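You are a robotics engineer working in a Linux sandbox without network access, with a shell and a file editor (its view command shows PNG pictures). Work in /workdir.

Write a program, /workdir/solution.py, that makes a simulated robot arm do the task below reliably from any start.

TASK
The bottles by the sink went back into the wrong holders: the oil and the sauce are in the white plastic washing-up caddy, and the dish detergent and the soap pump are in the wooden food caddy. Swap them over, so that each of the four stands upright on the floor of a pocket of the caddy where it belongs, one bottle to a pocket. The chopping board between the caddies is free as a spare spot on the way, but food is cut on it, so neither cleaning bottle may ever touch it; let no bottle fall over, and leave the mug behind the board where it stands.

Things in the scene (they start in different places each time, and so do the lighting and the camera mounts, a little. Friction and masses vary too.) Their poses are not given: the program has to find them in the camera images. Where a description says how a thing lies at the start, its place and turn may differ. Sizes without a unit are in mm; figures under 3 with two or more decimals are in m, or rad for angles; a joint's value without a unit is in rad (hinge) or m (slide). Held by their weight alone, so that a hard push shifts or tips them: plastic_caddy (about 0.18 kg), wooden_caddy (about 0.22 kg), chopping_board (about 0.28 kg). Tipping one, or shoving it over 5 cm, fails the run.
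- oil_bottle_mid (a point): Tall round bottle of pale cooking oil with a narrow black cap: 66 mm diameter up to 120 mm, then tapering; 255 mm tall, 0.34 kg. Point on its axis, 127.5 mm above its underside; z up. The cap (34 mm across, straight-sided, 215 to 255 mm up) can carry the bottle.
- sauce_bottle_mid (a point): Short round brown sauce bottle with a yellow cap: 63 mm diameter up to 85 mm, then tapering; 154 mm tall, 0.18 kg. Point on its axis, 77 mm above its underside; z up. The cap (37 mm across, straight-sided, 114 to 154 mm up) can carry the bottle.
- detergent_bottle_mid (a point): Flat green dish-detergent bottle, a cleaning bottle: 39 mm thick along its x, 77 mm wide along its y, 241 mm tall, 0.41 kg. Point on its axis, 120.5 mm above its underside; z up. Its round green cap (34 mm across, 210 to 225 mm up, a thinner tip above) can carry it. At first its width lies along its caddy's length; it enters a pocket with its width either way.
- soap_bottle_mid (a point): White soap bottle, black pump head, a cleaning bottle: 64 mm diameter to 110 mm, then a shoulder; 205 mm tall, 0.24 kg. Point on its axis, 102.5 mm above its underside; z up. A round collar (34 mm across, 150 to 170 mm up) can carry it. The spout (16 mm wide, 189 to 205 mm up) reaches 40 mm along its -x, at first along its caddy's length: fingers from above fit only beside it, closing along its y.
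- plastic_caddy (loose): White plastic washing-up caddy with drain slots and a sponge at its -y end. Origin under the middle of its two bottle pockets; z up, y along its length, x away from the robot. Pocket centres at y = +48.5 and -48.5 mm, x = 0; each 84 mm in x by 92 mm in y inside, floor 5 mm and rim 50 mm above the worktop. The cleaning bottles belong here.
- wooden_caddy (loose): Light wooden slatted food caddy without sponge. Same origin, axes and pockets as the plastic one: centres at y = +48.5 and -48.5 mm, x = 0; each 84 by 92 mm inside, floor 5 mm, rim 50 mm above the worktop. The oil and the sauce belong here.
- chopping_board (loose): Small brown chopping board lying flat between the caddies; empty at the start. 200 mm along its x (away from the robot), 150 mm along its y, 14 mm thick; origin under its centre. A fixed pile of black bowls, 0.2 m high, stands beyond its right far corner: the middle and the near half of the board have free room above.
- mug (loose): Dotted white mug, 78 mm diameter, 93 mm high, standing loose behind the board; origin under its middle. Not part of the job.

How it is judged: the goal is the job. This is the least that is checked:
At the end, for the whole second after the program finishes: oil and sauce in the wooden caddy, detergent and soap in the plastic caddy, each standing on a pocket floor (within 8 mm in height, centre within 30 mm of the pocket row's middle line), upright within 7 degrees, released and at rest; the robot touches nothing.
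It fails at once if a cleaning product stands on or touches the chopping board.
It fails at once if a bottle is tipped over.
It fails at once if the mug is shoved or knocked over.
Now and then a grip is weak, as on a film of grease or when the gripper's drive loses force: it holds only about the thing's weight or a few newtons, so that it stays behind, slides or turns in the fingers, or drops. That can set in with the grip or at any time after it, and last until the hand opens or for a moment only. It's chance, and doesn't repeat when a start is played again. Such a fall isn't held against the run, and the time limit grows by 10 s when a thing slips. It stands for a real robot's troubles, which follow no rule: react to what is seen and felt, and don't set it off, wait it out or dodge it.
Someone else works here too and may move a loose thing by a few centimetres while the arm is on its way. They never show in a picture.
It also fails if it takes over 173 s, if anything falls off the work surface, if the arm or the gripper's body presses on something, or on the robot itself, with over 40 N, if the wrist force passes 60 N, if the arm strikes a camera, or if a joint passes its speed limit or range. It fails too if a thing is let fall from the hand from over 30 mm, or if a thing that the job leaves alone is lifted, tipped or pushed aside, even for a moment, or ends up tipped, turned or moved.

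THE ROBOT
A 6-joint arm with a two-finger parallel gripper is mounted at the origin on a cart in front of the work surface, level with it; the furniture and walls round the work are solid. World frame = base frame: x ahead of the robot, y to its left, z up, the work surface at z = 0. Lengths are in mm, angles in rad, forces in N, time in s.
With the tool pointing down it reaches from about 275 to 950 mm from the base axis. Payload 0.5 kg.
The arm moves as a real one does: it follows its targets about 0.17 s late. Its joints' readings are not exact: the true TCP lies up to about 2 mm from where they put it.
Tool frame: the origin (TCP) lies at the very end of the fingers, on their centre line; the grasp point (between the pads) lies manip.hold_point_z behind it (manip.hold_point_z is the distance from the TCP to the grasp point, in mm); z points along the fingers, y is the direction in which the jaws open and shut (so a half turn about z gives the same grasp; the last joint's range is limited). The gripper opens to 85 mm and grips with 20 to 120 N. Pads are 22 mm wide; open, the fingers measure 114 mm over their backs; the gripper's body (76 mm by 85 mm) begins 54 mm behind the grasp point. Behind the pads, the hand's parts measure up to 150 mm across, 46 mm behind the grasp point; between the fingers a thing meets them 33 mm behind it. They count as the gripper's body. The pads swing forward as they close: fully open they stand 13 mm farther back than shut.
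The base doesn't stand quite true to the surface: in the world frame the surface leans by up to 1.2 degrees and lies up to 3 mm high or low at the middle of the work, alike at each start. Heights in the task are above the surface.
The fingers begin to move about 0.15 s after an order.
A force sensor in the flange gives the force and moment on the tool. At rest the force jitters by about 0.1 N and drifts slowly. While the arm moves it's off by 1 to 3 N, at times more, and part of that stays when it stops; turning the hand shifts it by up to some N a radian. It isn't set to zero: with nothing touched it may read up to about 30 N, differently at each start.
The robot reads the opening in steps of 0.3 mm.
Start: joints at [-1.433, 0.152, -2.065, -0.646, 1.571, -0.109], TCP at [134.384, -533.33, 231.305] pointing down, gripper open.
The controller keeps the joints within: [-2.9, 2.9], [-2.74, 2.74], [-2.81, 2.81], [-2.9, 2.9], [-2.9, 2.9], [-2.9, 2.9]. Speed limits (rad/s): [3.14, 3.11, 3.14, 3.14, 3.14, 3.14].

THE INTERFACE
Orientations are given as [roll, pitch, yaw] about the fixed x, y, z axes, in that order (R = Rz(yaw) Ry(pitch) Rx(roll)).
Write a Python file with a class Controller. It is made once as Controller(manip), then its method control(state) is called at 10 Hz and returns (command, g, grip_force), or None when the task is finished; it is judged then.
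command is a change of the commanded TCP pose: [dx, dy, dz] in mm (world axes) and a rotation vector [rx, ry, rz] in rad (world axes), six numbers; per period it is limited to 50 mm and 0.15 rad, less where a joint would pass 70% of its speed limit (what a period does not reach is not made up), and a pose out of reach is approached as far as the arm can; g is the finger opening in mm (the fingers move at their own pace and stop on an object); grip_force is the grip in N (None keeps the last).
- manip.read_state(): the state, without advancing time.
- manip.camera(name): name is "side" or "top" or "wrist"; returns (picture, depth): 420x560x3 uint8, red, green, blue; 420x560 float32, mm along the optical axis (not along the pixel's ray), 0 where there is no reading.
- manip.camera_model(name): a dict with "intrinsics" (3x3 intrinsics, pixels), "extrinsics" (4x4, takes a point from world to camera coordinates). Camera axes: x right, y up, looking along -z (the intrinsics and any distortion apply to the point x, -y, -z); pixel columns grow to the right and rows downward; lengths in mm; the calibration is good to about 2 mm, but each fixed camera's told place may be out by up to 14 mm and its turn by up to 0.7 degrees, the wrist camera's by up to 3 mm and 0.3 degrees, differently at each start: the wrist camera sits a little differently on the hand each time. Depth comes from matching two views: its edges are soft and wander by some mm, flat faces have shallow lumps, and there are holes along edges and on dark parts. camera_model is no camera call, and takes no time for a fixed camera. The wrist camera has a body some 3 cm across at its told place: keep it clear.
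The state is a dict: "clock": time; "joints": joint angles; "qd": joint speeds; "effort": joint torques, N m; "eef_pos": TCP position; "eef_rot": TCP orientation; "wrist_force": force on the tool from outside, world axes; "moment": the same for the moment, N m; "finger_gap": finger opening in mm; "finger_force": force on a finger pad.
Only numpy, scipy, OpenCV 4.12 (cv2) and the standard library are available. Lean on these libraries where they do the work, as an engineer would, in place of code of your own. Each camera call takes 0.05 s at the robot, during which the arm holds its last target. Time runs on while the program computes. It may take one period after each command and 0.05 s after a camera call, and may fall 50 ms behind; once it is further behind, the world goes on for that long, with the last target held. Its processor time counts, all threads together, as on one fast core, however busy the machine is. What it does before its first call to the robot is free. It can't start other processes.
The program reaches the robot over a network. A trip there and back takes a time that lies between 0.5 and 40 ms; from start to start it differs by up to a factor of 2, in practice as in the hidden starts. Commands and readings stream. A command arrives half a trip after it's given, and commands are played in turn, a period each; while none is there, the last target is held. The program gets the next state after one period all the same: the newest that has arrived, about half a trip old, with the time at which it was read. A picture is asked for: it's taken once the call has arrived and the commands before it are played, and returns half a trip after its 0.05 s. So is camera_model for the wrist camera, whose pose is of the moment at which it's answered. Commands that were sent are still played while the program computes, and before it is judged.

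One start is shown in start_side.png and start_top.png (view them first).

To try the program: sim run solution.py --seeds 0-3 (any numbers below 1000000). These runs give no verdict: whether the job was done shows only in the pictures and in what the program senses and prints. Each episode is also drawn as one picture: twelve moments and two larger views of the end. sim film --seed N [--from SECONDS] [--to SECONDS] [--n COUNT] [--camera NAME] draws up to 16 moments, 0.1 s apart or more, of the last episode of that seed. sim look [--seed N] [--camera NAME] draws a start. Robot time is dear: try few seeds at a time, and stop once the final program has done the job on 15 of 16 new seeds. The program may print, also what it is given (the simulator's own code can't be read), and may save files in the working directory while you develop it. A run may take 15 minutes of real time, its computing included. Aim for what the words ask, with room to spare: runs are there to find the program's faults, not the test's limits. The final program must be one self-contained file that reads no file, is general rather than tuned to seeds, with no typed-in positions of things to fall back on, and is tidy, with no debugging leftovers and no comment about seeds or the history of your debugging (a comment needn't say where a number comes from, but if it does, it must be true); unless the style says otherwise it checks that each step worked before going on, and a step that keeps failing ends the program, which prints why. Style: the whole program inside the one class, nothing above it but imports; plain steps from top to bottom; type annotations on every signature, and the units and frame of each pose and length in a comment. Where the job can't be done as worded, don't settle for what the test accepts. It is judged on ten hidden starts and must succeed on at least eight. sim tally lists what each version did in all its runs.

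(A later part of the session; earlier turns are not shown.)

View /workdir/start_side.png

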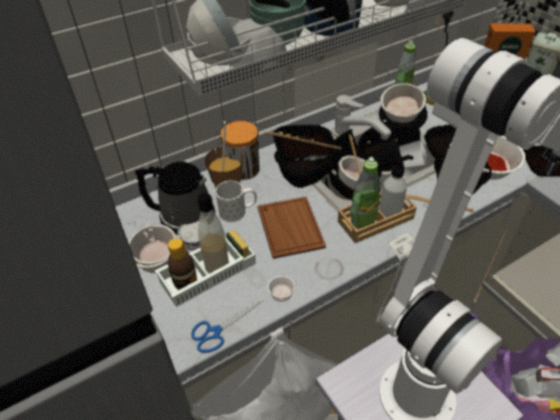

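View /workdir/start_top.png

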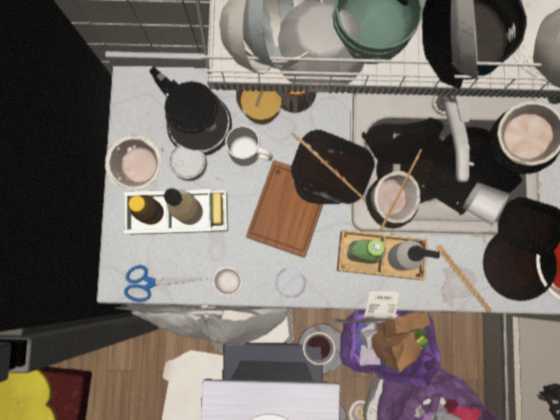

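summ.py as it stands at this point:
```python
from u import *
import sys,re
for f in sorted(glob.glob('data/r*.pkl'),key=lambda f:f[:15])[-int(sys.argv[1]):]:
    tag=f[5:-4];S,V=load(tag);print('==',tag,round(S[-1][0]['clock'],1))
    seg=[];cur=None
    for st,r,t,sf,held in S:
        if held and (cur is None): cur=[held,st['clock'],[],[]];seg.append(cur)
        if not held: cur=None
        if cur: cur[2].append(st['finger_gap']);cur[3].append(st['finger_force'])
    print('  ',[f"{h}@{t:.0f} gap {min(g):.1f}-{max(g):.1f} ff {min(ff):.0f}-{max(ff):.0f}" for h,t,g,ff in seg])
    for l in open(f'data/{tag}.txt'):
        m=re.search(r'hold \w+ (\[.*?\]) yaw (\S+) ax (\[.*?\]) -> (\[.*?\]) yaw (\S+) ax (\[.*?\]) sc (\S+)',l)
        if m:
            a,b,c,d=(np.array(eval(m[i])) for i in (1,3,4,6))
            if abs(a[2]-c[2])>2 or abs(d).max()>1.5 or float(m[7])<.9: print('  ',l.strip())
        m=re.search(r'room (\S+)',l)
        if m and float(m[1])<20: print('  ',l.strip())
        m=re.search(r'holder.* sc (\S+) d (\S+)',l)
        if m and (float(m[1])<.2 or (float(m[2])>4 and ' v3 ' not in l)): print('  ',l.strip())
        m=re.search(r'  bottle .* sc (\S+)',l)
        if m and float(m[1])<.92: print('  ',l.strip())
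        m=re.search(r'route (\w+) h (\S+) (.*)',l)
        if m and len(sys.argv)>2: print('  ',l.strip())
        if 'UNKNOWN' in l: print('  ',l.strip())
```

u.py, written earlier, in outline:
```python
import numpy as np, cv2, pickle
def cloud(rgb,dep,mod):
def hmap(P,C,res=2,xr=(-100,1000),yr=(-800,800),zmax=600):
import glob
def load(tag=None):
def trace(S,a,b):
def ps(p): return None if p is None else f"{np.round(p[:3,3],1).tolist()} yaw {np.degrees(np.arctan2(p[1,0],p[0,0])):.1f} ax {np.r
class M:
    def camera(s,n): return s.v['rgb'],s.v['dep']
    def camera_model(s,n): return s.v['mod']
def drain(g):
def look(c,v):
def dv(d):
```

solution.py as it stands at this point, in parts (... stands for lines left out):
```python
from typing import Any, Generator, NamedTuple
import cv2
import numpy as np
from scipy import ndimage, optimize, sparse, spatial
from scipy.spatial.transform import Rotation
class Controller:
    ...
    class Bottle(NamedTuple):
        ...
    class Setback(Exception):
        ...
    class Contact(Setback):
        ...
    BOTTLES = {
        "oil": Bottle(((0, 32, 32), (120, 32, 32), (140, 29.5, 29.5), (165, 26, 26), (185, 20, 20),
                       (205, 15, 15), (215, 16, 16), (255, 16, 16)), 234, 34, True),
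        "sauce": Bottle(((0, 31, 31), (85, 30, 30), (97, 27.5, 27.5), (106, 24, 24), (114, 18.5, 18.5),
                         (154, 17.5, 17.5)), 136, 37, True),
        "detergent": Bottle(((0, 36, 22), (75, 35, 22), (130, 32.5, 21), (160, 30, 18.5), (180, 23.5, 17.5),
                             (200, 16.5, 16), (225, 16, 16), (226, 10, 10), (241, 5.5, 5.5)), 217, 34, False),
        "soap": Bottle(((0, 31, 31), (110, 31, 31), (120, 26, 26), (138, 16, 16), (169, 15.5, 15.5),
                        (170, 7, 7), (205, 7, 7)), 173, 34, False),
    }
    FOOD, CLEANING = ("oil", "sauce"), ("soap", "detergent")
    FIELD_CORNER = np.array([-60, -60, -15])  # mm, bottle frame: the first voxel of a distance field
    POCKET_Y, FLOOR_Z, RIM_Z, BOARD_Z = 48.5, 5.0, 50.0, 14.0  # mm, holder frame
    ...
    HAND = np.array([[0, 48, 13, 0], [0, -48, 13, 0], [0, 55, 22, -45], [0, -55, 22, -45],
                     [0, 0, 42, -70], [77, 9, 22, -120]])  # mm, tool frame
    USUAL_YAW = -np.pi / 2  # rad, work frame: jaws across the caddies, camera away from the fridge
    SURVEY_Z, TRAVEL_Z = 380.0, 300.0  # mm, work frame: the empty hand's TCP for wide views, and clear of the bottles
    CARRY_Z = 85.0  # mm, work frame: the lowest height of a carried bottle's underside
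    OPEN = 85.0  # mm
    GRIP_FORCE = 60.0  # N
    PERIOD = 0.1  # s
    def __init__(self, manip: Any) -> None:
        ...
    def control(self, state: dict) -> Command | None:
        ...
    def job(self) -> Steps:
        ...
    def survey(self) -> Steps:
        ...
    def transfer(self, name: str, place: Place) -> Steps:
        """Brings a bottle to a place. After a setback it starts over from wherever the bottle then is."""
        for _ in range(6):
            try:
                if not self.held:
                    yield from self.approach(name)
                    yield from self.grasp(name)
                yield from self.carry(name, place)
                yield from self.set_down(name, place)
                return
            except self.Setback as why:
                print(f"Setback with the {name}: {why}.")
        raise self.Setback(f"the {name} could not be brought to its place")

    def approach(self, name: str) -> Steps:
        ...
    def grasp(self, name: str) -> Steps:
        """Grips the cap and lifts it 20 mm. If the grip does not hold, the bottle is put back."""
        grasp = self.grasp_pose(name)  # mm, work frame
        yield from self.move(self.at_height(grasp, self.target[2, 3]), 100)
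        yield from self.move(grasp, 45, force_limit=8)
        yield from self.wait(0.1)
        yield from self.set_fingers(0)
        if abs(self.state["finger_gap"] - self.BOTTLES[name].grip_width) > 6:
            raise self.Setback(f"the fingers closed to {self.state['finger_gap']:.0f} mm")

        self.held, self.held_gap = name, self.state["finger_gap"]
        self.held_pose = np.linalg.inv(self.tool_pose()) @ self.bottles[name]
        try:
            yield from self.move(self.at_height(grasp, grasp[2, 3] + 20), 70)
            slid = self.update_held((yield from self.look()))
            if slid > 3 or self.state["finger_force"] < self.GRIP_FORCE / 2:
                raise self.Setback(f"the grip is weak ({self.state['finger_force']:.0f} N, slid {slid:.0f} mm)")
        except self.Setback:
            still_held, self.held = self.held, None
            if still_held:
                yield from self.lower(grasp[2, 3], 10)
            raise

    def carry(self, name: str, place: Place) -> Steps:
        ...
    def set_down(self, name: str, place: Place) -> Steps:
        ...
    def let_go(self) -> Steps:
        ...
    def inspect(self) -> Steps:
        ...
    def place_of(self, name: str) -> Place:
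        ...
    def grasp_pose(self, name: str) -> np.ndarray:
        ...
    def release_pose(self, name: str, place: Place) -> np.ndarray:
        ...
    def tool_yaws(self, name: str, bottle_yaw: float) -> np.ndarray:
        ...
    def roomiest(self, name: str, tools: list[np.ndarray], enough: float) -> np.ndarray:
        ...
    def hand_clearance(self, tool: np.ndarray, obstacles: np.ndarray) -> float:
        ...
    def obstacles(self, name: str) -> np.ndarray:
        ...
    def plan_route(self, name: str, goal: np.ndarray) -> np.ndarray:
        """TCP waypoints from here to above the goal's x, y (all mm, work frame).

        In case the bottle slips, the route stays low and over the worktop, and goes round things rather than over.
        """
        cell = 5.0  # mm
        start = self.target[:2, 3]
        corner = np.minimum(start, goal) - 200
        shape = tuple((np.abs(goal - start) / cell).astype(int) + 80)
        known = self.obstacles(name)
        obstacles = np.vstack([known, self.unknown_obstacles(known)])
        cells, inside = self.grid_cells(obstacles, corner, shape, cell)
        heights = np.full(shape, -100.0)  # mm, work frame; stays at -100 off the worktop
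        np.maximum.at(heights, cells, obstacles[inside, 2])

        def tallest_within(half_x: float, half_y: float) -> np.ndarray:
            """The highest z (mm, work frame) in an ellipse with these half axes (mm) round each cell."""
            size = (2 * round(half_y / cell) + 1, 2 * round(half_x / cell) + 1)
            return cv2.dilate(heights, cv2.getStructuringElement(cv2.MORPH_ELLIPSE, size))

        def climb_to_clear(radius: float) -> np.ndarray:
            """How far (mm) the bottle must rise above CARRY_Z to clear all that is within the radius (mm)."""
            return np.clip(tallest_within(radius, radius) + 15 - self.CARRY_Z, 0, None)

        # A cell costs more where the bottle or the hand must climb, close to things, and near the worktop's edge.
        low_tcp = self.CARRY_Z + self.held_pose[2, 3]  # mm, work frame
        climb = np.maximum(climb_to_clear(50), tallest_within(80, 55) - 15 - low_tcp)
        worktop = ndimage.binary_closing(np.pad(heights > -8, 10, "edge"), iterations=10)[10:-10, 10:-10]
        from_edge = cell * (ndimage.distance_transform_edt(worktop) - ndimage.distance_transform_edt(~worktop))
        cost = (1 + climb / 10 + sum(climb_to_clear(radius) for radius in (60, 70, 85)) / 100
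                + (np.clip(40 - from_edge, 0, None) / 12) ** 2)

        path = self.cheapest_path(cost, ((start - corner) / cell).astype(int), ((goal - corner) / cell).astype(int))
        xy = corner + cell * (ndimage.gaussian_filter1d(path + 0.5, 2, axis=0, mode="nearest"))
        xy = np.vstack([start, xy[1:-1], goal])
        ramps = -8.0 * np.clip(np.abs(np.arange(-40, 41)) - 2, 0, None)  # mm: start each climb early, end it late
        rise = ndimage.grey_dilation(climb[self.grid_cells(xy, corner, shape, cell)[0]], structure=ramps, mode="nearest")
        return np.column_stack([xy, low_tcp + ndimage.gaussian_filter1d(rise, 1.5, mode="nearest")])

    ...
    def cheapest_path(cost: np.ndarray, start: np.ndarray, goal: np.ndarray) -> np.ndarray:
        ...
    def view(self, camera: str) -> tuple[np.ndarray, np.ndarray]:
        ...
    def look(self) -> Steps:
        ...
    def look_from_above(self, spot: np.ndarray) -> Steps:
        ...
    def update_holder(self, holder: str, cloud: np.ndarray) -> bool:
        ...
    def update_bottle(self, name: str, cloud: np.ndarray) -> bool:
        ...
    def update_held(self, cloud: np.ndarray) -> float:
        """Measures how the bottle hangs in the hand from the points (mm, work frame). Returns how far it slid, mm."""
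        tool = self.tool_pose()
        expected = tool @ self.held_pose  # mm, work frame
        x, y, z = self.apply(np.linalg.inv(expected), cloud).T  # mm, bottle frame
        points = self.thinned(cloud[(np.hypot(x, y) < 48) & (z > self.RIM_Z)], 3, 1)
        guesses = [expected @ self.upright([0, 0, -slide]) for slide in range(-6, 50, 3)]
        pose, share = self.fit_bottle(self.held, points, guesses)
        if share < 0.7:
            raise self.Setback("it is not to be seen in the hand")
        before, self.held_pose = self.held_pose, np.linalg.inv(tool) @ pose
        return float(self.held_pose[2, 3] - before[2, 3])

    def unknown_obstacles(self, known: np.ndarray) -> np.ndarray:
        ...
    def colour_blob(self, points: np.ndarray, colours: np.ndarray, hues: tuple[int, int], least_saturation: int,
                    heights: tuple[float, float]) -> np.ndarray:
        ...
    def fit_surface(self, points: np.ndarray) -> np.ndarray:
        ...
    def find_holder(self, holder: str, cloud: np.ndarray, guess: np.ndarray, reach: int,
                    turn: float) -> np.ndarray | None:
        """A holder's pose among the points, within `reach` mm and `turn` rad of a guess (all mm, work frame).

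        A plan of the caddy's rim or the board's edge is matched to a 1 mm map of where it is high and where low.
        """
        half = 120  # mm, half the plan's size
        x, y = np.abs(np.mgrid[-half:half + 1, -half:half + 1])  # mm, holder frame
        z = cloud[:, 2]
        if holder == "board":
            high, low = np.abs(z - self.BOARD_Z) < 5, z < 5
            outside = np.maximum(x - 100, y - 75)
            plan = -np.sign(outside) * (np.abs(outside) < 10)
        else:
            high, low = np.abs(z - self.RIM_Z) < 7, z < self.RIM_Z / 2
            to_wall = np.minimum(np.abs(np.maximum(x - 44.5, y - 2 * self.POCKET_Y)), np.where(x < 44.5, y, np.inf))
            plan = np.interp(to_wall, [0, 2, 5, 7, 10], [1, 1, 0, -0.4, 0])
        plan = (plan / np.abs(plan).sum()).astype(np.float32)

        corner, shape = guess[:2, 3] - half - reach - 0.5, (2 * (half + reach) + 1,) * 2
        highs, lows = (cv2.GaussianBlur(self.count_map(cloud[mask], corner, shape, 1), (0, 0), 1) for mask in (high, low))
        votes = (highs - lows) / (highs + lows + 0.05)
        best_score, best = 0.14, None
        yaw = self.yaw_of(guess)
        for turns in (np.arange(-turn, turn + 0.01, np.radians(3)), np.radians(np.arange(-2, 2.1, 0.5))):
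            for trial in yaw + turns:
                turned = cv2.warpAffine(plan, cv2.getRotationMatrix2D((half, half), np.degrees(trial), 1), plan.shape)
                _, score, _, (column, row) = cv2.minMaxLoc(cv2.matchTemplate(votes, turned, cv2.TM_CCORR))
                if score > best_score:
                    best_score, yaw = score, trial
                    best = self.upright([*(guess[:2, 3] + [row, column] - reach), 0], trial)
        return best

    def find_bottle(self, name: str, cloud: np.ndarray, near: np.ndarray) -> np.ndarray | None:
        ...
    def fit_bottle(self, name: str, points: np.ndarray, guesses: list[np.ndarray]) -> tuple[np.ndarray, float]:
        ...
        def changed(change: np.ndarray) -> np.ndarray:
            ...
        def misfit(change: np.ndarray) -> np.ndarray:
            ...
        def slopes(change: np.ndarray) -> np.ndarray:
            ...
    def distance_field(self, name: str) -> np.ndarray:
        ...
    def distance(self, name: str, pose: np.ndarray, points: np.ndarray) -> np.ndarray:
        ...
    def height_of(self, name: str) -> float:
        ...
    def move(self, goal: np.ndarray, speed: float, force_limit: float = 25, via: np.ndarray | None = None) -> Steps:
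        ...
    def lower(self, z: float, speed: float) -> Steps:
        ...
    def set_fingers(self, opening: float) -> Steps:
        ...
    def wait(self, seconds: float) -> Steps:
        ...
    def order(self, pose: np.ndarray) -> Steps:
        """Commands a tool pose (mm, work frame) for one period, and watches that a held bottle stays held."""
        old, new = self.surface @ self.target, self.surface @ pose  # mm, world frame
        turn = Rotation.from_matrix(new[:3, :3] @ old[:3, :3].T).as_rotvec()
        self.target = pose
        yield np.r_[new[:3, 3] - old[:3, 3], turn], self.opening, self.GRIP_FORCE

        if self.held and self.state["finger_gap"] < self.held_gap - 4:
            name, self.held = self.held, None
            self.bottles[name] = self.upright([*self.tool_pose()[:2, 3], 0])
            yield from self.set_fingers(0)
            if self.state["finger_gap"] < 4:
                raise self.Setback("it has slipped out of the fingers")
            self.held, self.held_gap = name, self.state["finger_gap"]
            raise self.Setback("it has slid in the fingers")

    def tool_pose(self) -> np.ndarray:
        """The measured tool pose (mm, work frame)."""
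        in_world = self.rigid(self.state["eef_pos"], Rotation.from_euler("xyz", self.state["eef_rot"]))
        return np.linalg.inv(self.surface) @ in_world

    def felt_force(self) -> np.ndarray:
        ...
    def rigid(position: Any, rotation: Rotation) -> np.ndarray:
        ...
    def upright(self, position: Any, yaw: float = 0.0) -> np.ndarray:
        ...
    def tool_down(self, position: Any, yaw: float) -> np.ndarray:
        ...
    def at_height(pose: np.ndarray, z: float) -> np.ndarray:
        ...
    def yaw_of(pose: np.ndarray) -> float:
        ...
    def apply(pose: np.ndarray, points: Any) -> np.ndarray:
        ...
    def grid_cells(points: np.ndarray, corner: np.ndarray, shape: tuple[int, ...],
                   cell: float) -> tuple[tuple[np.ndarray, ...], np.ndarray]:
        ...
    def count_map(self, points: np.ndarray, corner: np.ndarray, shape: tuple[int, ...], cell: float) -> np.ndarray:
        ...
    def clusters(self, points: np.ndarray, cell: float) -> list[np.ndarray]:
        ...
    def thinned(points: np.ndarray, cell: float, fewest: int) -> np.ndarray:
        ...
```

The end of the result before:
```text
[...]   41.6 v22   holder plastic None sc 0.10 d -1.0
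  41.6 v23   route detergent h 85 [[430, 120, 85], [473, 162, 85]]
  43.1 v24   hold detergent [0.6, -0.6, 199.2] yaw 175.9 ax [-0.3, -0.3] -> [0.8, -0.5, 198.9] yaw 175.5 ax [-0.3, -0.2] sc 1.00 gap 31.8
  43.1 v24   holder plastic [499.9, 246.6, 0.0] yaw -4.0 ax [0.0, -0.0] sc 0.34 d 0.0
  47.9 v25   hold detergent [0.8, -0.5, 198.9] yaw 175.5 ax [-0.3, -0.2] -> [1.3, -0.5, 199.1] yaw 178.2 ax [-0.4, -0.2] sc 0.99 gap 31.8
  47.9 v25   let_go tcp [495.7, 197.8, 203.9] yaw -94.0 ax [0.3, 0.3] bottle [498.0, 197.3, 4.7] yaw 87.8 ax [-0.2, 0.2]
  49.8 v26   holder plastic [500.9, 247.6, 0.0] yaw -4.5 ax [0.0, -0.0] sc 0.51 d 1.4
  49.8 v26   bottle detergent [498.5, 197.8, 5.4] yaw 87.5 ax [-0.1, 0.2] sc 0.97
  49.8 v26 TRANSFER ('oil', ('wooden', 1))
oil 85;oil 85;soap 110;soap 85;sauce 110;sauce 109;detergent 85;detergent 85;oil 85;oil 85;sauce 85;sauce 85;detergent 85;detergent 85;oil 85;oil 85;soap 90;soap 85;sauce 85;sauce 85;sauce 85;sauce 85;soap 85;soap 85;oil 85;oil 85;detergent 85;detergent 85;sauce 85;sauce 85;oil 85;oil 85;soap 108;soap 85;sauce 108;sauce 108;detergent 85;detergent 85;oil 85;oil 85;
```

```bash
cd /workdir; python3 - <<'E'
s=open('solution.py').read()
def rep(a,b):
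    global s
    assert s.count(a)==1,a
    s=s.replace(a,b)
rep('''                    yield from self.approach(name)
''','''                    yield from self.approach(name)
                    if self.place_of(name) == place:
                        yield from self.let_go()
                        return
''')
rep('''        tool = self.tool_pose()
        expected =''','''        tool = self.tool_pose()
        x, y, z = self.apply(np.linalg.inv(tool), cloud).T  # mm, tool frame
        if np.sum((np.abs(x) < 25) & (np.abs(y) < 10) & (z > -60) & (z < 0)) < 30:
            raise self.lose(self.held)
        expected =''')
rep('''raise self.Setback("it is not to be seen in the hand")''','''raise self.Setback("how it hangs in the hand is not to be seen")''')
rep('''            self.bottles[name] = self.upright([*self.tool_pose()[:2, 3], 0])
            yield from self.set_fingers(0)
            if self.state["finger_gap"] < 4:
                raise self.Setback("it has slipped out of the fingers")
''','''            yield from self.set_fingers(0)
            if self.state["finger_gap"] < 4:
                raise self.lose(name)
''')
rep('''    def tool_pose(self)''','''    def lose(self, name: str) -> Setback:
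        """Notes that the bottle has left the hand and is to be looked for below it."""
        self.held = None
        self.bottles[name] = self.upright([*self.tool_pose()[:2, 3], 0])
        return self.Setback("it has slipped out of the fingers")

    def tool_pose(self)''')
rep('''        rise = ndimage.grey_dilation(climb[self.grid_cells(xy, corner, shape, cell)[0]], structure=ramps, mode="nearest")
''','''        cells, _ = self.grid_cells(xy, corner, shape, cell)
        rise = ndimage.grey_dilation(climb[cells], structure=ramps, mode="nearest")
''')
rep('''        highs, lows = (cv2.GaussianBlur(self.count_map(cloud[mask], corner, shape, 1), (0, 0), 1) for mask in (high, low))
''','''        highs = cv2.GaussianBlur(self.count_map(cloud[high], corner, shape, 1), (0, 0), 1)
        lows = cv2.GaussianBlur(self.count_map(cloud[low], corner, shape, 1), (0, 0), 1)
''')
open('solution.py','w').write(s)
E
cat > moved.txt <<'E'
_H = Controller
class Controller(_H):
    # every holder is believed to be 30-40 mm off, once before each pick and once before each carry
    def __init__(s,m):
        super().__init__(m); s.rng=np.random.default_rng(); s.done=set(); s.n=0
    def shove(s,h):
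        a=s.rng.uniform(0,6.28); d=s.rng.uniform(30,40)*np.array([np.cos(a),np.sin(a),0]); H=s.holders[h]
        if H[1,3]>0 and d[1]>0: d[1]=min(d[1],max(0,320-H[1,3]))
        T=s.upright(d)@H@s.upright([0,0,0],s.rng.uniform(-.12,.12))@np.linalg.inv(H)
        for n in s.bottles:
            if n!=s.held and s.place_of(n)[0]==h: s.bottles[n]=T@s.bottles[n]
        s.holders[h]=T@H; print(f"{s.state['clock']:.1f} INJECT shove {h} {d.round()}")
    def transfer(s,n,p):
        s.n+=1; s.shove(s.place_of(n)[0]); return (yield from super().transfer(n,p))
    def carry(s,n,p):
        if s.n not in s.done: s.done.add(s.n); s.shove(p[0])
        return (yield from super().carry(n,p))
E
cat > slips.txt <<'E'
_H = Controller
class Controller(_H):
    def __init__(s,m):
        super().__init__(m); s.rng=np.random.default_rng(); s.done=set(); s.n=0; s.openfor=0; s.looks=0
    def transfer(s,n,p):
        s.n+=1; s.looks=0; s.kind={'soap':'stay','detergent':s.rng.choice(['stay','pocket']),'oil':s.rng.choice(['pause','pocket','stay']),'sauce':s.rng.choice(['pause','pocket'])}[n]
        return (yield from super().transfer(n,p))
    def fire(s,k,t):
        if s.kind==k and s.n not in s.done:
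            s.done.add(s.n); s.openfor=t; s.g=s.state['finger_gap']+4; print(f"{s.state['clock']:.1f} INJECT {k} {s.held} at {(s.tool_pose()@s.held_pose)[:3,3].round()}")
    def update_held(s,c):
        s.looks+=1; r=super().update_held(c)
        if s.looks==3: s.fire('pause',3)
        if s.looks==4: s.fire('pocket',3)
        return r
    def control(s,st):
        r=super().control(st)
        if r is None: return r
        if s.held and s.looks==0: s.fire('stay',6)
        if s.openfor>0:
            s.openfor-=1; return r[0],s.g,r[2]
        return r
E
cat solution.py harness.txt slips.txt > dev_s.py; cat solution.py harness.txt moved.txt > dev_m.py; sim run dev_m.py --seeds 5-6; sim run dev_s.py --seeds 13-14; python3 summ.py 4
```

```text
seed 5: ran (107.17 s, 4.22 s of it while the program computed)
  peaks (forces smoothed over 0.04 s; joint_speed as a share of its limit): {'wrist_N': 15.54, 'joint_speed': 0.31}
  printed:
    LOG /workdir/data/r219267398586
    6.1 INJECT shove plastic [  8. -34.   0.]
    9.0 MOVED plastic 34
    13.9 INJECT shove board [-30.  -5.   0.]
    17.2 MOVED board 27
    19.1 MOVED board 50
    25.8 INJECT shove wooden [-37.  -4.   0.]
    27.7 MOVED wooden 35
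    32.5 INJECT shove plastic [-28. -15.   0.]
    36.7 MOVED plastic 33
    45.8 INJECT shove plastic [ -6. -35.   0.]
    47.0 MOVED plastic 35
    51.4 INJECT shove wooden [ 34. -15.   0.]
    55.1 MOVED wooden 34
    63.7 INJECT shove wooden [ 26. -25.   0.]
    65.1 MOVED wooden 35
    69.6 INJECT shove plastic [-8. 33.  0.]
    73.1 MOVED plastic 36
    81.5 INJECT shove board [29. 16.  0.]
    83.3 MOVED board 34
    88.0 INJECT shove wooden [37.  6.  0.]
    92.0 MOVED wooden 38
    Setback with the sauce: its place has moved.
    Done: all four bottles were seen standing in their own caddies.
seed 6: ran (120.52 s, 4.58 s of it while the program computed)
  peaks (forces smoothed over 0.04 s; joint_speed as a share of its limit): {'wrist_N': 13.73, 'joint_speed': 0.27}
  printed:
    LOG /workdir/data/r219267396871
    6.0 INJECT shove plastic [ 13. -31.   0.]
    8.9 MOVED plastic 34
    13.8 INJECT shove board [-33.   8.   0.]
    17.2 MOVED board 34
    25.9 INJECT shove wooden [ -5. -34.   0.]
    27.8 MOVED wooden 31
    32.8 INJECT shove plastic [-28.  25.   0.]
    36.9 MOVED plastic 35
    46.6 INJECT shove plastic [-16. -34.   0.]
    47.8 MOVED plastic 37
    52.2 INJECT shove wooden [-28.  28.   0.]
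    56.0 MOVED wooden 41
    64.8 INJECT shove wooden [ 34. -19.   0.]
    66.2 MOVED wooden 39
    Setback with the detergent: the grip is weak (60 N, slid 13 mm).
    78.3 INJECT shove plastic [31. -1.  0.]
    82.0 MOVED plastic 31
    90.0 INJECT shove board [-15. -32.   0.]
    91.6 MOVED board 36
    96.5 INJECT shove wooden [-11.  31.   0.]
    101.2 MOVED wooden 32
    Setback with the sauce: its place has moved.
    Done: all four bottles were seen standing in their own caddies.
seed 5 drawn, picture: /workdir/pics/film_32_5.png
seed 6 drawn, picture: /workdir/pics/film_32_6.png
2 run
seed 13: ran (43.16 s, 2.1 s of it while the program computed)
  peaks (forces smoothed over 0.04 s; joint_speed as a share of its limit): {'wrist_N': 6.23, 'joint_speed': 0.22}
  printed:
    LOG /workdir/data/r219430691913
    17.4 MOVED board 15
    19.4 INJECT pocket sauce at [464. -20.  86.]
    19.4 MOVED board 16
    Setback with the sauce: it has slipped out of the fingers.
    Setback with the sauce: it is not to be seen standing.
    Setback with the sauce: it is not to be seen standing.
    Setback with the sauce: it is not to be seen standing.
    Setback with the sauce: it is not to be seen standing.
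    Setback with the sauce: it is not to be seen standing.
    Giving up: the sauce could not be brought to its place.
seed 14: ran (82.34 s, 2.44 s of it while the program computed)
  peaks (forces smoothed over 0.04 s; joint_speed as a share of its limit): {'wrist_N': 15.43, 'joint_speed': 0.23}
  printed:
    LOG /workdir/data/r219430971169
    18.7 INJECT pocket oil at [485. -22.  87.]
    Setback with the oil: it has slipped out of the fingers.
    28.6 INJECT stay soap at [535. 151.   6.]
    Setback with the soap: the grip is weak (0 N, slid 19 mm).
    59.8 INJECT pause sauce at [431.  99.  86.]
    Setback with the sauce: it has slipped out of the fingers.
    Setback with the sauce: it is not to be seen standing.
    Setback with the sauce: it is not to be seen standing.
    Setback with the sauce: it is not to be seen standing.
    Setback with the sauce: it is not to be seen standing.
    Setback with the sauce: it is not to be seen standing.
    Giving up: the sauce could not be brought to its place.
seed 13 drawn, picture: /workdir/pics/film_34_13.png
seed 14 drawn, picture: /workdir/pics/film_34_14.png
2 run
== r219267396871 118.9
   ['sauce@13 gap 35.8-35.8 ff 60-61', 'soap@32 gap 30.6-31.2 ff 48-63', 'oil@52 gap 33.0-33.0 ff 60-61', 'detergent@70 gap 30.6-32.7 ff 14-60', 'detergent@78 gap 31.5-31.8 ff 59-61', 'sauce@96 gap 35.8-35.8 ff 60-62']
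   8.9 v4   holder plastic [414.2, -244.0, 0.0] yaw -1.4 ax [0.0, -0.0] sc 0.51 d 34.0
   14.3 v8   UNKNOWN 3 [518. 125. 131.]
   17.2 v9   holder board [466.8, -31.6, 0.0] yaw -2.0 ax [0.0, -0.0] sc 0.35 d 34.5
   17.2 v10   UNKNOWN 2 [287. 112. 114.]
   27.8 v14   holder wooden [523.1, 214.9, 0.0] yaw 0.7 ax [0.0, 0.0] sc 0.43 d 31.1
   33.3 v18   UNKNOWN 21 [ 429. -193.  205.]
   36.9 v19   hold soap [-0.1, 3.3, 155.3] yaw -0.5 ax [-0.1, -0.9] -> [-7.0, 5.2, 155.9] yaw 0.4 ax [2.4, -1.9] sc 0.99 gap 30.6
   36.9 v19   holder plastic [411.5, -243.9, 0.0] yaw -2.2 ax [0.0, -0.0] sc 0.17 d 35.4
   39.8 v21   hold soap [-7.0, 5.2, 155.9] yaw 0.4 ax [2.4, -1.9] -> [-8.8, 5.1, 155.8] yaw -1.9 ax [2.6, -1.6] sc 0.99 gap 30.6
   44.5 v22   hold soap [-8.8, 5.1, 155.8] yaw -1.9 ax [2.6, -1.6] -> [-9.3, 5.7, 155.9] yaw -2.4 ax [3.0, -1.7] sc 0.98 gap 30.6
   47.8 v24   holder plastic [412.9, -245.3, 0.0] yaw -1.6 ax [0.0, -0.0] sc 0.51 d 37.2
   52.8 v28   UNKNOWN 30 [519. 138. 208.]
   56.0 v29   holder wooden [527.2, 216.0, 0.0] yaw 0.3 ax [0.0, 0.0] sc 0.31 d 41.2
   58.1 v31   holder wooden [523.2, 215.0, 0.0] yaw 0.8 ax [0.0, 0.0] sc 0.24 d 4.1
   66.2 v34   holder wooden [524.6, 217.2, 0.0] yaw 0.5 ax [0.0, 0.0] sc 0.33 d 39.1
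   70.8 v36   hold detergent [-1.4, 1.9, 199.4] yaw -180.0 ax [0.4, -0.4] -> [-1.2, 0.7, 212.6] yaw -178.8 ax [0.4, 0.1] sc 1.00 gap 30.6
   78.8 v41   UNKNOWN 23 [ 409. -290.  140.]
   82.0 v42   holder plastic [413.2, -244.1, 0.0] yaw -2.1 ax [0.0, -0.0] sc 0.27 d 31.0
   82.0 v43   UNKNOWN 3 [415. -10. 156.]
   91.6 v47   holder board [466.8, -30.5, 0.0] yaw -1.1 ax [0.0, -0.0] sc 0.80 d 35.8
   97.1 v51   UNKNOWN 48 [518. 242. 185.]
   99.2 v52   holder wooden None sc 0.11 d -1.0
   99.2 v53   UNKNOWN 59 [517. 243. 177.]
   101.2 v54   holder wooden [525.9, 216.7, 0.0] yaw -0.1 ax [0.0, -0.0] sc 0.18 d 31.8
   101.8 v55   holder wooden [524.9, 216.7, 0.0] yaw -0.1 ax [0.0, -0.0] sc 0.15 d 1.0
   101.8 v56   UNKNOWN 1 [ 413. -331.  166.]
   103.4 v58   UNKNOWN 1 [ 419. -337.  175.]
   105.3 v59   holder wooden [522.9, 215.7, 0.0] yaw 1.9 ax [0.0, 0.0] sc 0.17 d 1.4
== r219267398586 105.6
   ['sauce@13 gap 35.8-35.8 ff 58-60', 'soap@32 gap 30.9-31.2 ff 60-61', 'oil@51 gap 33.3-33.3 ff 60-61', 'detergent@69 gap 31.8-31.8 ff 59-61', 'sauce@87 gap 35.8-35.8 ff 58-60']
   9.0 v4   holder plastic [448.1, -246.9, 0.0] yaw 0.0 ax [0.0, 0.0] sc 0.50 d 34.2
   14.4 v8   UNKNOWN 2 [506. 241. 168.]
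   17.2 v9   holder board [449.0, -30.5, 0.0] yaw 4.3 ax [0.0, 0.0] sc 0.38 d 27.0
   17.2 v10   UNKNOWN 7 [519. 241. 156.]
   19.1 v11   holder board [499.0, -27.5, 0.0] yaw 3.3 ax [0.0, 0.0] sc 0.46 d 50.1
   25.8 v13   holder board [506.0, -26.5, 0.0] yaw 3.3 ax [0.0, 0.0] sc 0.68 d 7.1
   27.7 v14   holder wooden [503.0, 226.7, 0.0] yaw 4.5 ax [0.0, 0.0] sc 0.21 d 35.1
   33.0 v18   UNKNOWN 39 [ 450. -185.  202.]
   36.7 v19   holder plastic [448.1, -248.2, 0.0] yaw 0.0 ax [0.0, 0.0] sc 0.28 d 32.6
   47.0 v24   holder plastic [446.6, -247.2, 0.0] yaw -0.1 ax [0.0, -0.0] sc 0.55 d 35.2
   51.9 v28   UNKNOWN 15 [505. 168. 198.]
   55.1 v29   holder wooden [507.4, 227.6, 0.0] yaw 4.0 ax [0.0, 0.0] sc 0.17 d 34.5
   57.1 v31   holder wooden [502.4, 226.6, 0.0] yaw 5.0 ax [0.0, 0.0] sc 0.24 d 5.1
   65.1 v34   holder wooden [504.4, 227.6, 0.0] yaw 4.9 ax [0.0, 0.0] sc 0.37 d 35.4
   70.1 v38   UNKNOWN 36 [ 460. -291.  165.]
   73.1 v39   holder plastic [447.8, -246.9, 0.0] yaw 0.0 ax [0.0, 0.0] sc 0.21 d 36.1
   73.1 v40   UNKNOWN 4 [479.   5. 127.]
   83.3 v44   holder board [505.1, -25.6, 0.0] yaw 3.6 ax [0.0, 0.0] sc 0.70 d 33.5
   88.6 v48   UNKNOWN 56 [504. 253. 175.]
   90.5 v49   holder wooden None sc 0.09 d -1.0
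   90.5 v50   UNKNOWN 46 [498. 251. 174.]
   92.0 v51   holder wooden [502.7, 226.3, 0.0] yaw 5.7 ax [0.0, 0.0] sc 0.28 d 38.5
   93.6 v55   UNKNOWN 3 [493. 279. 173.]
   105.6 v60   bottle soap [449.8, -291.7, 6.4] yaw -90.8 ax [-0.8, -1.5] sc 0.88
== r219430691913 41.7
   ['sauce@13 gap 35.8-39.7 ff 0-61']
   17.4 v9   holder board [444.0, -38.8, 0.0] yaw -1.0 ax [0.0, -0.0] sc 0.33 d 15.1
   17.4 v10   UNKNOWN 1 [507.  90. 132.]
   19.4 v11   holder board [460.0, -38.8, 0.0] yaw -3.5 ax [0.0, -0.0] sc 0.75 d 16.0
   23.2 v12   bottle sauce None sc 0.54
   24.5 v13   bottle sauce None sc 0.37
   25.7 v14   bottle sauce None sc 0.58
   27.2 v15   bottle sauce None sc 0.54
   28.5 v16   bottle sauce None sc 0.36
   29.8 v17   bottle sauce None sc 0.40
   31.2 v18   bottle sauce None sc 0.52
   32.4 v19   bottle sauce None sc 0.37
   33.7 v20   bottle sauce None sc 0.41
   35.2 v21   bottle sauce None sc 0.53
   36.4 v22   bottle sauce None sc 0.38
   37.7 v23   bottle sauce None sc 0.60
   39.2 v24   bottle sauce None sc 0.53
   40.4 v25   bottle sauce None sc 0.36
   41.7 v26   bottle sauce None sc 0.58
== r219430971169 80.9
   ['oil@13 gap 33.3-37.3 ff 0-60', 'soap@29 gap 30.9-34.8 ff 0-59', 'soap@36 gap 30.9-30.9 ff 59-61', 'sauce@55 gap 35.8-39.7 ff 0-59']
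   16.7 v9   holder board [463.8, -39.0, 0.0] yaw -5.5 ax [0.0, -0.0] sc 0.40 d 5.1
   16.7 v10   UNKNOWN 1 [ 449. -191.  178.]
   18.7 v11   holder board [458.8, -39.0, 0.0] yaw -6.0 ax [0.0, -0.0] sc 0.73 d 5.0
   29.3 v16   hold soap [0.8, 1.9, 155.5] yaw -0.0 ax [-0.4, -0.4] -> [0.4, 0.5, 174.1] yaw 0.2 ax [-0.3, -0.3] sc 0.98 gap 34.8
   43.0 v24   holder plastic [458.8, -246.5, 0.0] yaw 1.0 ax [0.0, 0.0] sc 0.28 d 5.1
   56.7 v31   UNKNOWN 1 [ 470. -337.  175.]
   59.8 v32   holder wooden [542.9, 201.6, 0.0] yaw -2.0 ax [0.0, -0.0] sc 0.28 d 5.1
   63.3 v34   bottle sauce None sc 0.00
   64.4 v35   bottle sauce None sc 0.00
   65.7 v36   bottle sauce None sc 0.00
   67.1 v37   bottle sauce None sc 0.00
   68.2 v38   bottle sauce None sc 0.00
   69.5 v39   bottle sauce None sc 0.00
   70.9 v40   bottle sauce None sc 0.00
   72.0 v41   bottle sauce None sc 0.00
   73.3 v42   bottle sauce None sc 0.00
   74.7 v43   bottle sauce None sc 0.00
   75.8 v44   bottle sauce None sc 0.00
   77.1 v45   bottle sauce None sc 0.00
   78.5 v46   bottle sauce None sc 0.00
   79.7 v47   bottle sauce None sc 0.00
   80.9 v48   bottle sauce None sc 0.00
```

```bash
cd /workdir; sim film --seed 6 --from 35.0 --to 36.9 --n 12 --camera wrist; sim film --seed 13 --from 19.7 --to 21 --n 12 --camera wrist; sim film --seed 14 --from 60.1 --to 62.5 --n 12 --camera top; python3 - <<'E'
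from u import *
S,V=load('r219267396871');trace(S,34,37);print();trace(S,69.8,71)
E
grep -A8 "32.*v16\|33.3 v18" data/r219267396871.txt | head -20
```

```text
picture: /workdir/pics/part_2_6.png
picture: /workdir/pics/part_3_13.png
picture: /workdir/pics/part_4_14.png
34.01 pos [525.1 263.9 211.8] tz 241.7 F [-3.   9.8 -1.2] M [ 0.31  0.1  -0.22] gap 31.2 ff 48.7 soap
34.11 pos [525.2 263.9 222.1] tz 246.9 F [-2.8  9.8 -1.9] M [ 0.31  0.1  -0.22] gap 31.2 ff 48.7 soap
34.21 pos [525.1 263.8 232.1] tz 246.9 F [-3.4  9.6 -1.8] M [ 0.32  0.11 -0.23] gap 31.2 ff 48.7 soap
34.31 pos [525.4 264.  241.3] tz 247.0 F [-3.1  9.7 -1.8] M [ 0.32  0.1  -0.23] gap 31.2 ff 48.7 soap
34.41 pos [524.6 263.7 246.8] tz 247.2 F [-2.9 10.1 -2.2] M [ 0.33  0.15 -0.23] gap 31.2 ff 48.6 soap
34.51 pos [521.6 262.6 250.3] tz 247.5 F [-1.7  9.5 -1.4] M [ 0.32 -0.04 -0.23] gap 31.2 ff 48.6 soap
34.61 pos [508.9 261.4 248.8] tz 247.7 F [-2.2  9.8 -2. ] M [ 0.29  0.05 -0.24] gap 31.2 ff 48.6 soap
34.71 pos [490.6 262.2 248. ] tz 247.8 F [-2.6 10.3 -1.5] M [ 0.32  0.08 -0.23] gap 31.2 ff 48.5 soap
34.81 pos [470.1 261.1 248.5] tz 248.0 F [-3.  10.2 -1.1] M [ 0.4   0.13 -0.22] gap 31.2 ff 48.1 soap
34.91 pos [449.9 253.3 249. ] tz 248.1 F [-2.6 10.8 -0.7] M [ 0.47  0.13 -0.24] gap 30.6 ff 61.9 soap
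35.01 pos [431.5 240.6 249.3] tz 248.3 F [-3.3 10.3 -0.4] M [ 0.3   0.13 -0.22] gap 30.6 ff 61.9 soap
35.11 pos [415.  225.2 249.8] tz 248.4 F [-2.3 10.5 -1.2] M [ 0.34  0.12 -0.23] gap 30.6 ff 61.9 soap
35.21 pos [399.4 209.1 250.5] tz 248.4 F [-2.2 11.  -1.3] M [ 0.31  0.1  -0.23] gap 30.6 ff 61.9 soap
35.31 pos [384.4 191.7 250.7] tz 248.4 F [-3.1 11.  -1.2] M [ 0.36  0.19 -0.22] gap 30.6 ff 61.9 soap
35.41 pos [374.5 171.8 250.9] tz 248.4 F [-2.9 10.2 -1.7] M [ 0.35  0.22 -0.23] gap 30.6 ff 61.9 soap
35.51 pos [371.1 149.8 251.1] tz 248.3 F [-2.6 10.1 -1.5] M [ 0.33  0.16 -0.22] gap 30.6 ff 61.9 soap
35.61 pos [370.4 126.9 250.9] tz 248.3 F [-2.5 10.1 -1.6] M [ 0.3   0.13 -0.2 ] gap 30.6 ff 61.9 soap
35.71 pos [370.3 103.8 250.6] tz 248.4 F [-2.3 10.3 -2.1] M [ 0.32  0.14 -0.21] gap 30.6 ff 61.9 soap
35.81 pos [370.   80.6 250.5] tz 248.3 F [-3.   9.8 -2. ] M [ 0.31  0.12 -0.21] gap 30.6 ff 61.9 soap
35.91 pos [368.4  57.5 250.4] tz 248.3 F [-2.2  9.9 -1.5] M [ 0.31  0.1  -0.22] gap 30.6 ff 61.9 soap
36.01 pos [366.5  34.5 250.5] tz 248.3 F [-2.7 10.2 -1.8] M [ 0.32  0.15 -0.22] gap 30.6 ff 61.9 soap
36.11 pos [366.1  11.4 250.7] tz 248.2 F [-4.2  9.9  0.2] M [ 0.31  0.14 -0.22] gap 30.6 ff 61.9 soap
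36.21 pos [366.1 -11.4 250.5] tz 248.0 F [-2.4  9.7  0.4] M [ 0.29  0.1  -0.22] gap 30.6 ff 61.9 soap
36.31 pos [367.8 -32.9 249. ] tz 247.9 F [-4.4  9.5 -1.5] M [ 0.29  0.23 -0.2 ] gap 30.6 ff 61.9 soap
36.41 pos [376.6 -51.1 249.1] tz 247.8 F [-3.4  8.7 -2.4] M [ 0.2   0.18 -0.21] gap 30.6 ff 61.9 soap
36.51 pos [388.6 -62.3 249. ] tz 247.8 F [-2.5  9.5 -0.8] M [ 0.26  0.1  -0.21] gap 30.6 ff 61.9 soap
36.61 pos [398.8 -67.9 248.4] tz 247.8 F [-3.2  9.1 -1.5] M [ 0.27  0.09 -0.2 ] gap 30.6 ff 61.9 soap
36.71 pos [405.3 -70.8 248.3] tz 247.8 F [-2.3  9.8 -1. ] M [ 0.29  0.05 -0.21] gap 30.6 ff 61.9 soap
36.81 pos [407.6 -71.9 248.3] tz 247.8 F [-3.   9.4 -1.2] M [ 0.3   0.11 -0.19] gap 30.6 ff 61.9 soap
36.91 pos [408.4 -72.4 248.7] tz 253.1 F [-3.3  9.9 -1.5] M [ 0.3   0.12 -0.2 ] gap 30.6 ff 61.9 soap

69.87 pos [523.8 160.2 210.5] tz 209.7 F [-3.  10.1  1.1] M [ 0.34  0.12 -0.22] gap 42.1 ff 0.0 None
69.97 pos [524.2 160.3 210.8] tz 209.7 F [-3.8  9.9  6.2] M [ 0.27  0.45 -0.21] gap 31.5 ff 59.2 None
70.07 pos [524.2 160.3 210.8] tz 216.4 F [-3.2 10.2  5.9] M [ 0.28  0.45 -0.22] gap 31.5 ff 59.1 detergent
70.17 pos [524.2 160.3 210.8] tz 223.0 F [-2.2 10.1  3.9] M [ 0.3  -0.06 -0.22] gap 31.5 ff 59.3 detergent
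70.27 pos [523.4 160.2 210.3] tz 229.7 F [-1.3 10.1  4. ] M [ 0.35 -0.15 -0.22] gap 32.7 ff 20.0 detergent
70.37 pos [520.8 159.5 211.1] tz 229.7 F [-3.   9.8 -0.4] M [ 0.35  0.02 -0.21] gap 32.7 ff 17.2 detergent
70.47 pos [520.9 159.3 218.1] tz 229.7 F [-3.   8.8 -1.2] M [ 0.31  0.13 -0.22] gap 32.7 ff 14.1 detergent
70.57 pos [522.6 159.6 226.1] tz 229.7 F [-2.7  9.7 -1.7] M [ 0.32  0.05 -0.22] gap 30.6 ff 59.6 detergent
70.67 pos [523.  159.7 228.5] tz 229.7 F [-3.   9.7 -2.6] M [ 0.32  0.09 -0.21] gap 30.6 ff 59.6 detergent
70.77 pos [522.9 159.7 228.7] tz 228.8 F [-3.6 10.2 -3.2] M [ 0.31  0.12 -0.2 ] gap 30.6 ff 59.6 None
  32.8 v16   hold soap [-0.1, 1.6, 155.4] yaw 0.0 ax [-0.1, -0.3] -> [0.5, 1.3, 155.0] yaw -0.3 ax [-0.3, -0.2] sc 0.99 gap 30.6
  33.3 v17   hold soap [0.5, 1.3, 155.0] yaw -0.3 ax [-0.3, -0.2] -> [-0.1, 3.3, 155.3] yaw -0.5 ax [-0.1, -0.9] sc 0.99 gap 30.6
  33.3 v17     tool [384.4, -268.7, 160.3] yaw -92.2 ax [0.9, 0.1] room 34
  33.3 v18   UNKNOWN 21 [ 429. -193.  205.]
  33.3 v18   route soap h 167 [[523, 264, 85], [482, 265, 85], [442, 254, 85], [402, 214, 85], [369, 174, 85], [367, 134, 85], [367, 94, 85], [365, 54, 85], [362, 14, 85], [365, -26, 85], [382, -63, 85], [422, -81, 85], [462, -111, 87], [486, -151, 143], [496, -191, 167], [497, -231, 128], [482, -271, 110], [442, -297, 85], [402, -300, 85], [387, -273, 85]]
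  36.9 v19   hold soap [-0.1, 3.3, 155.3] yaw -0.5 ax [-0.1, -0.9] -> [-7.0, 5.2, 155.9] yaw 0.4 ax [2.4, -1.9] sc 0.99 gap 30.6
  36.9 v19   holder plastic [411.5, -243.9, 0.0] yaw -2.2 ax [0.0, -0.0] sc 0.17 d 35.4
  36.9 v19     tool [409.8, -292.9, 161.2] yaw -92.2 ax [1.8, -2.4] room 32
  36.9 v20   route soap h 134 [[407, -73, 95], [449, -99, 93], [479, -135, 96], [493, -175, 133], [499, -215, 114], [499, -255, 112], [474, -295, 99], [439, -320, 85], [410, -297, 85]]
  39.8 v21   hold soap [-7.0, 5.2, 155.9] yaw 0.4 ax [2.4, -1.9] -> [-8.8, 5.1, 155.8] yaw -1.9 ax [2.6, -1.6] sc 0.99 gap 30.6
  39.8 v21   holder plastic [411.5, -244.9, 0.0] yaw 0.3 ax [0.0, 0.0] sc 0.26 d 1.0
  39.8 v21     tool [412.5, -295.1, 161.1] yaw -89.7 ax [1.6, -2.6] room 33
  44.5 v22   hold soap [-8.8, 5.1, 155.8] yaw -1.9 ax [2.6, -1.6] -> [-9.3, 5.7, 155.9] yaw -2.4 ax [3.0, -1.7] sc 0.98 gap 30.6
```

View /workdir/pics/part_3_13.png

View /workdir/pics/part_2_6.png

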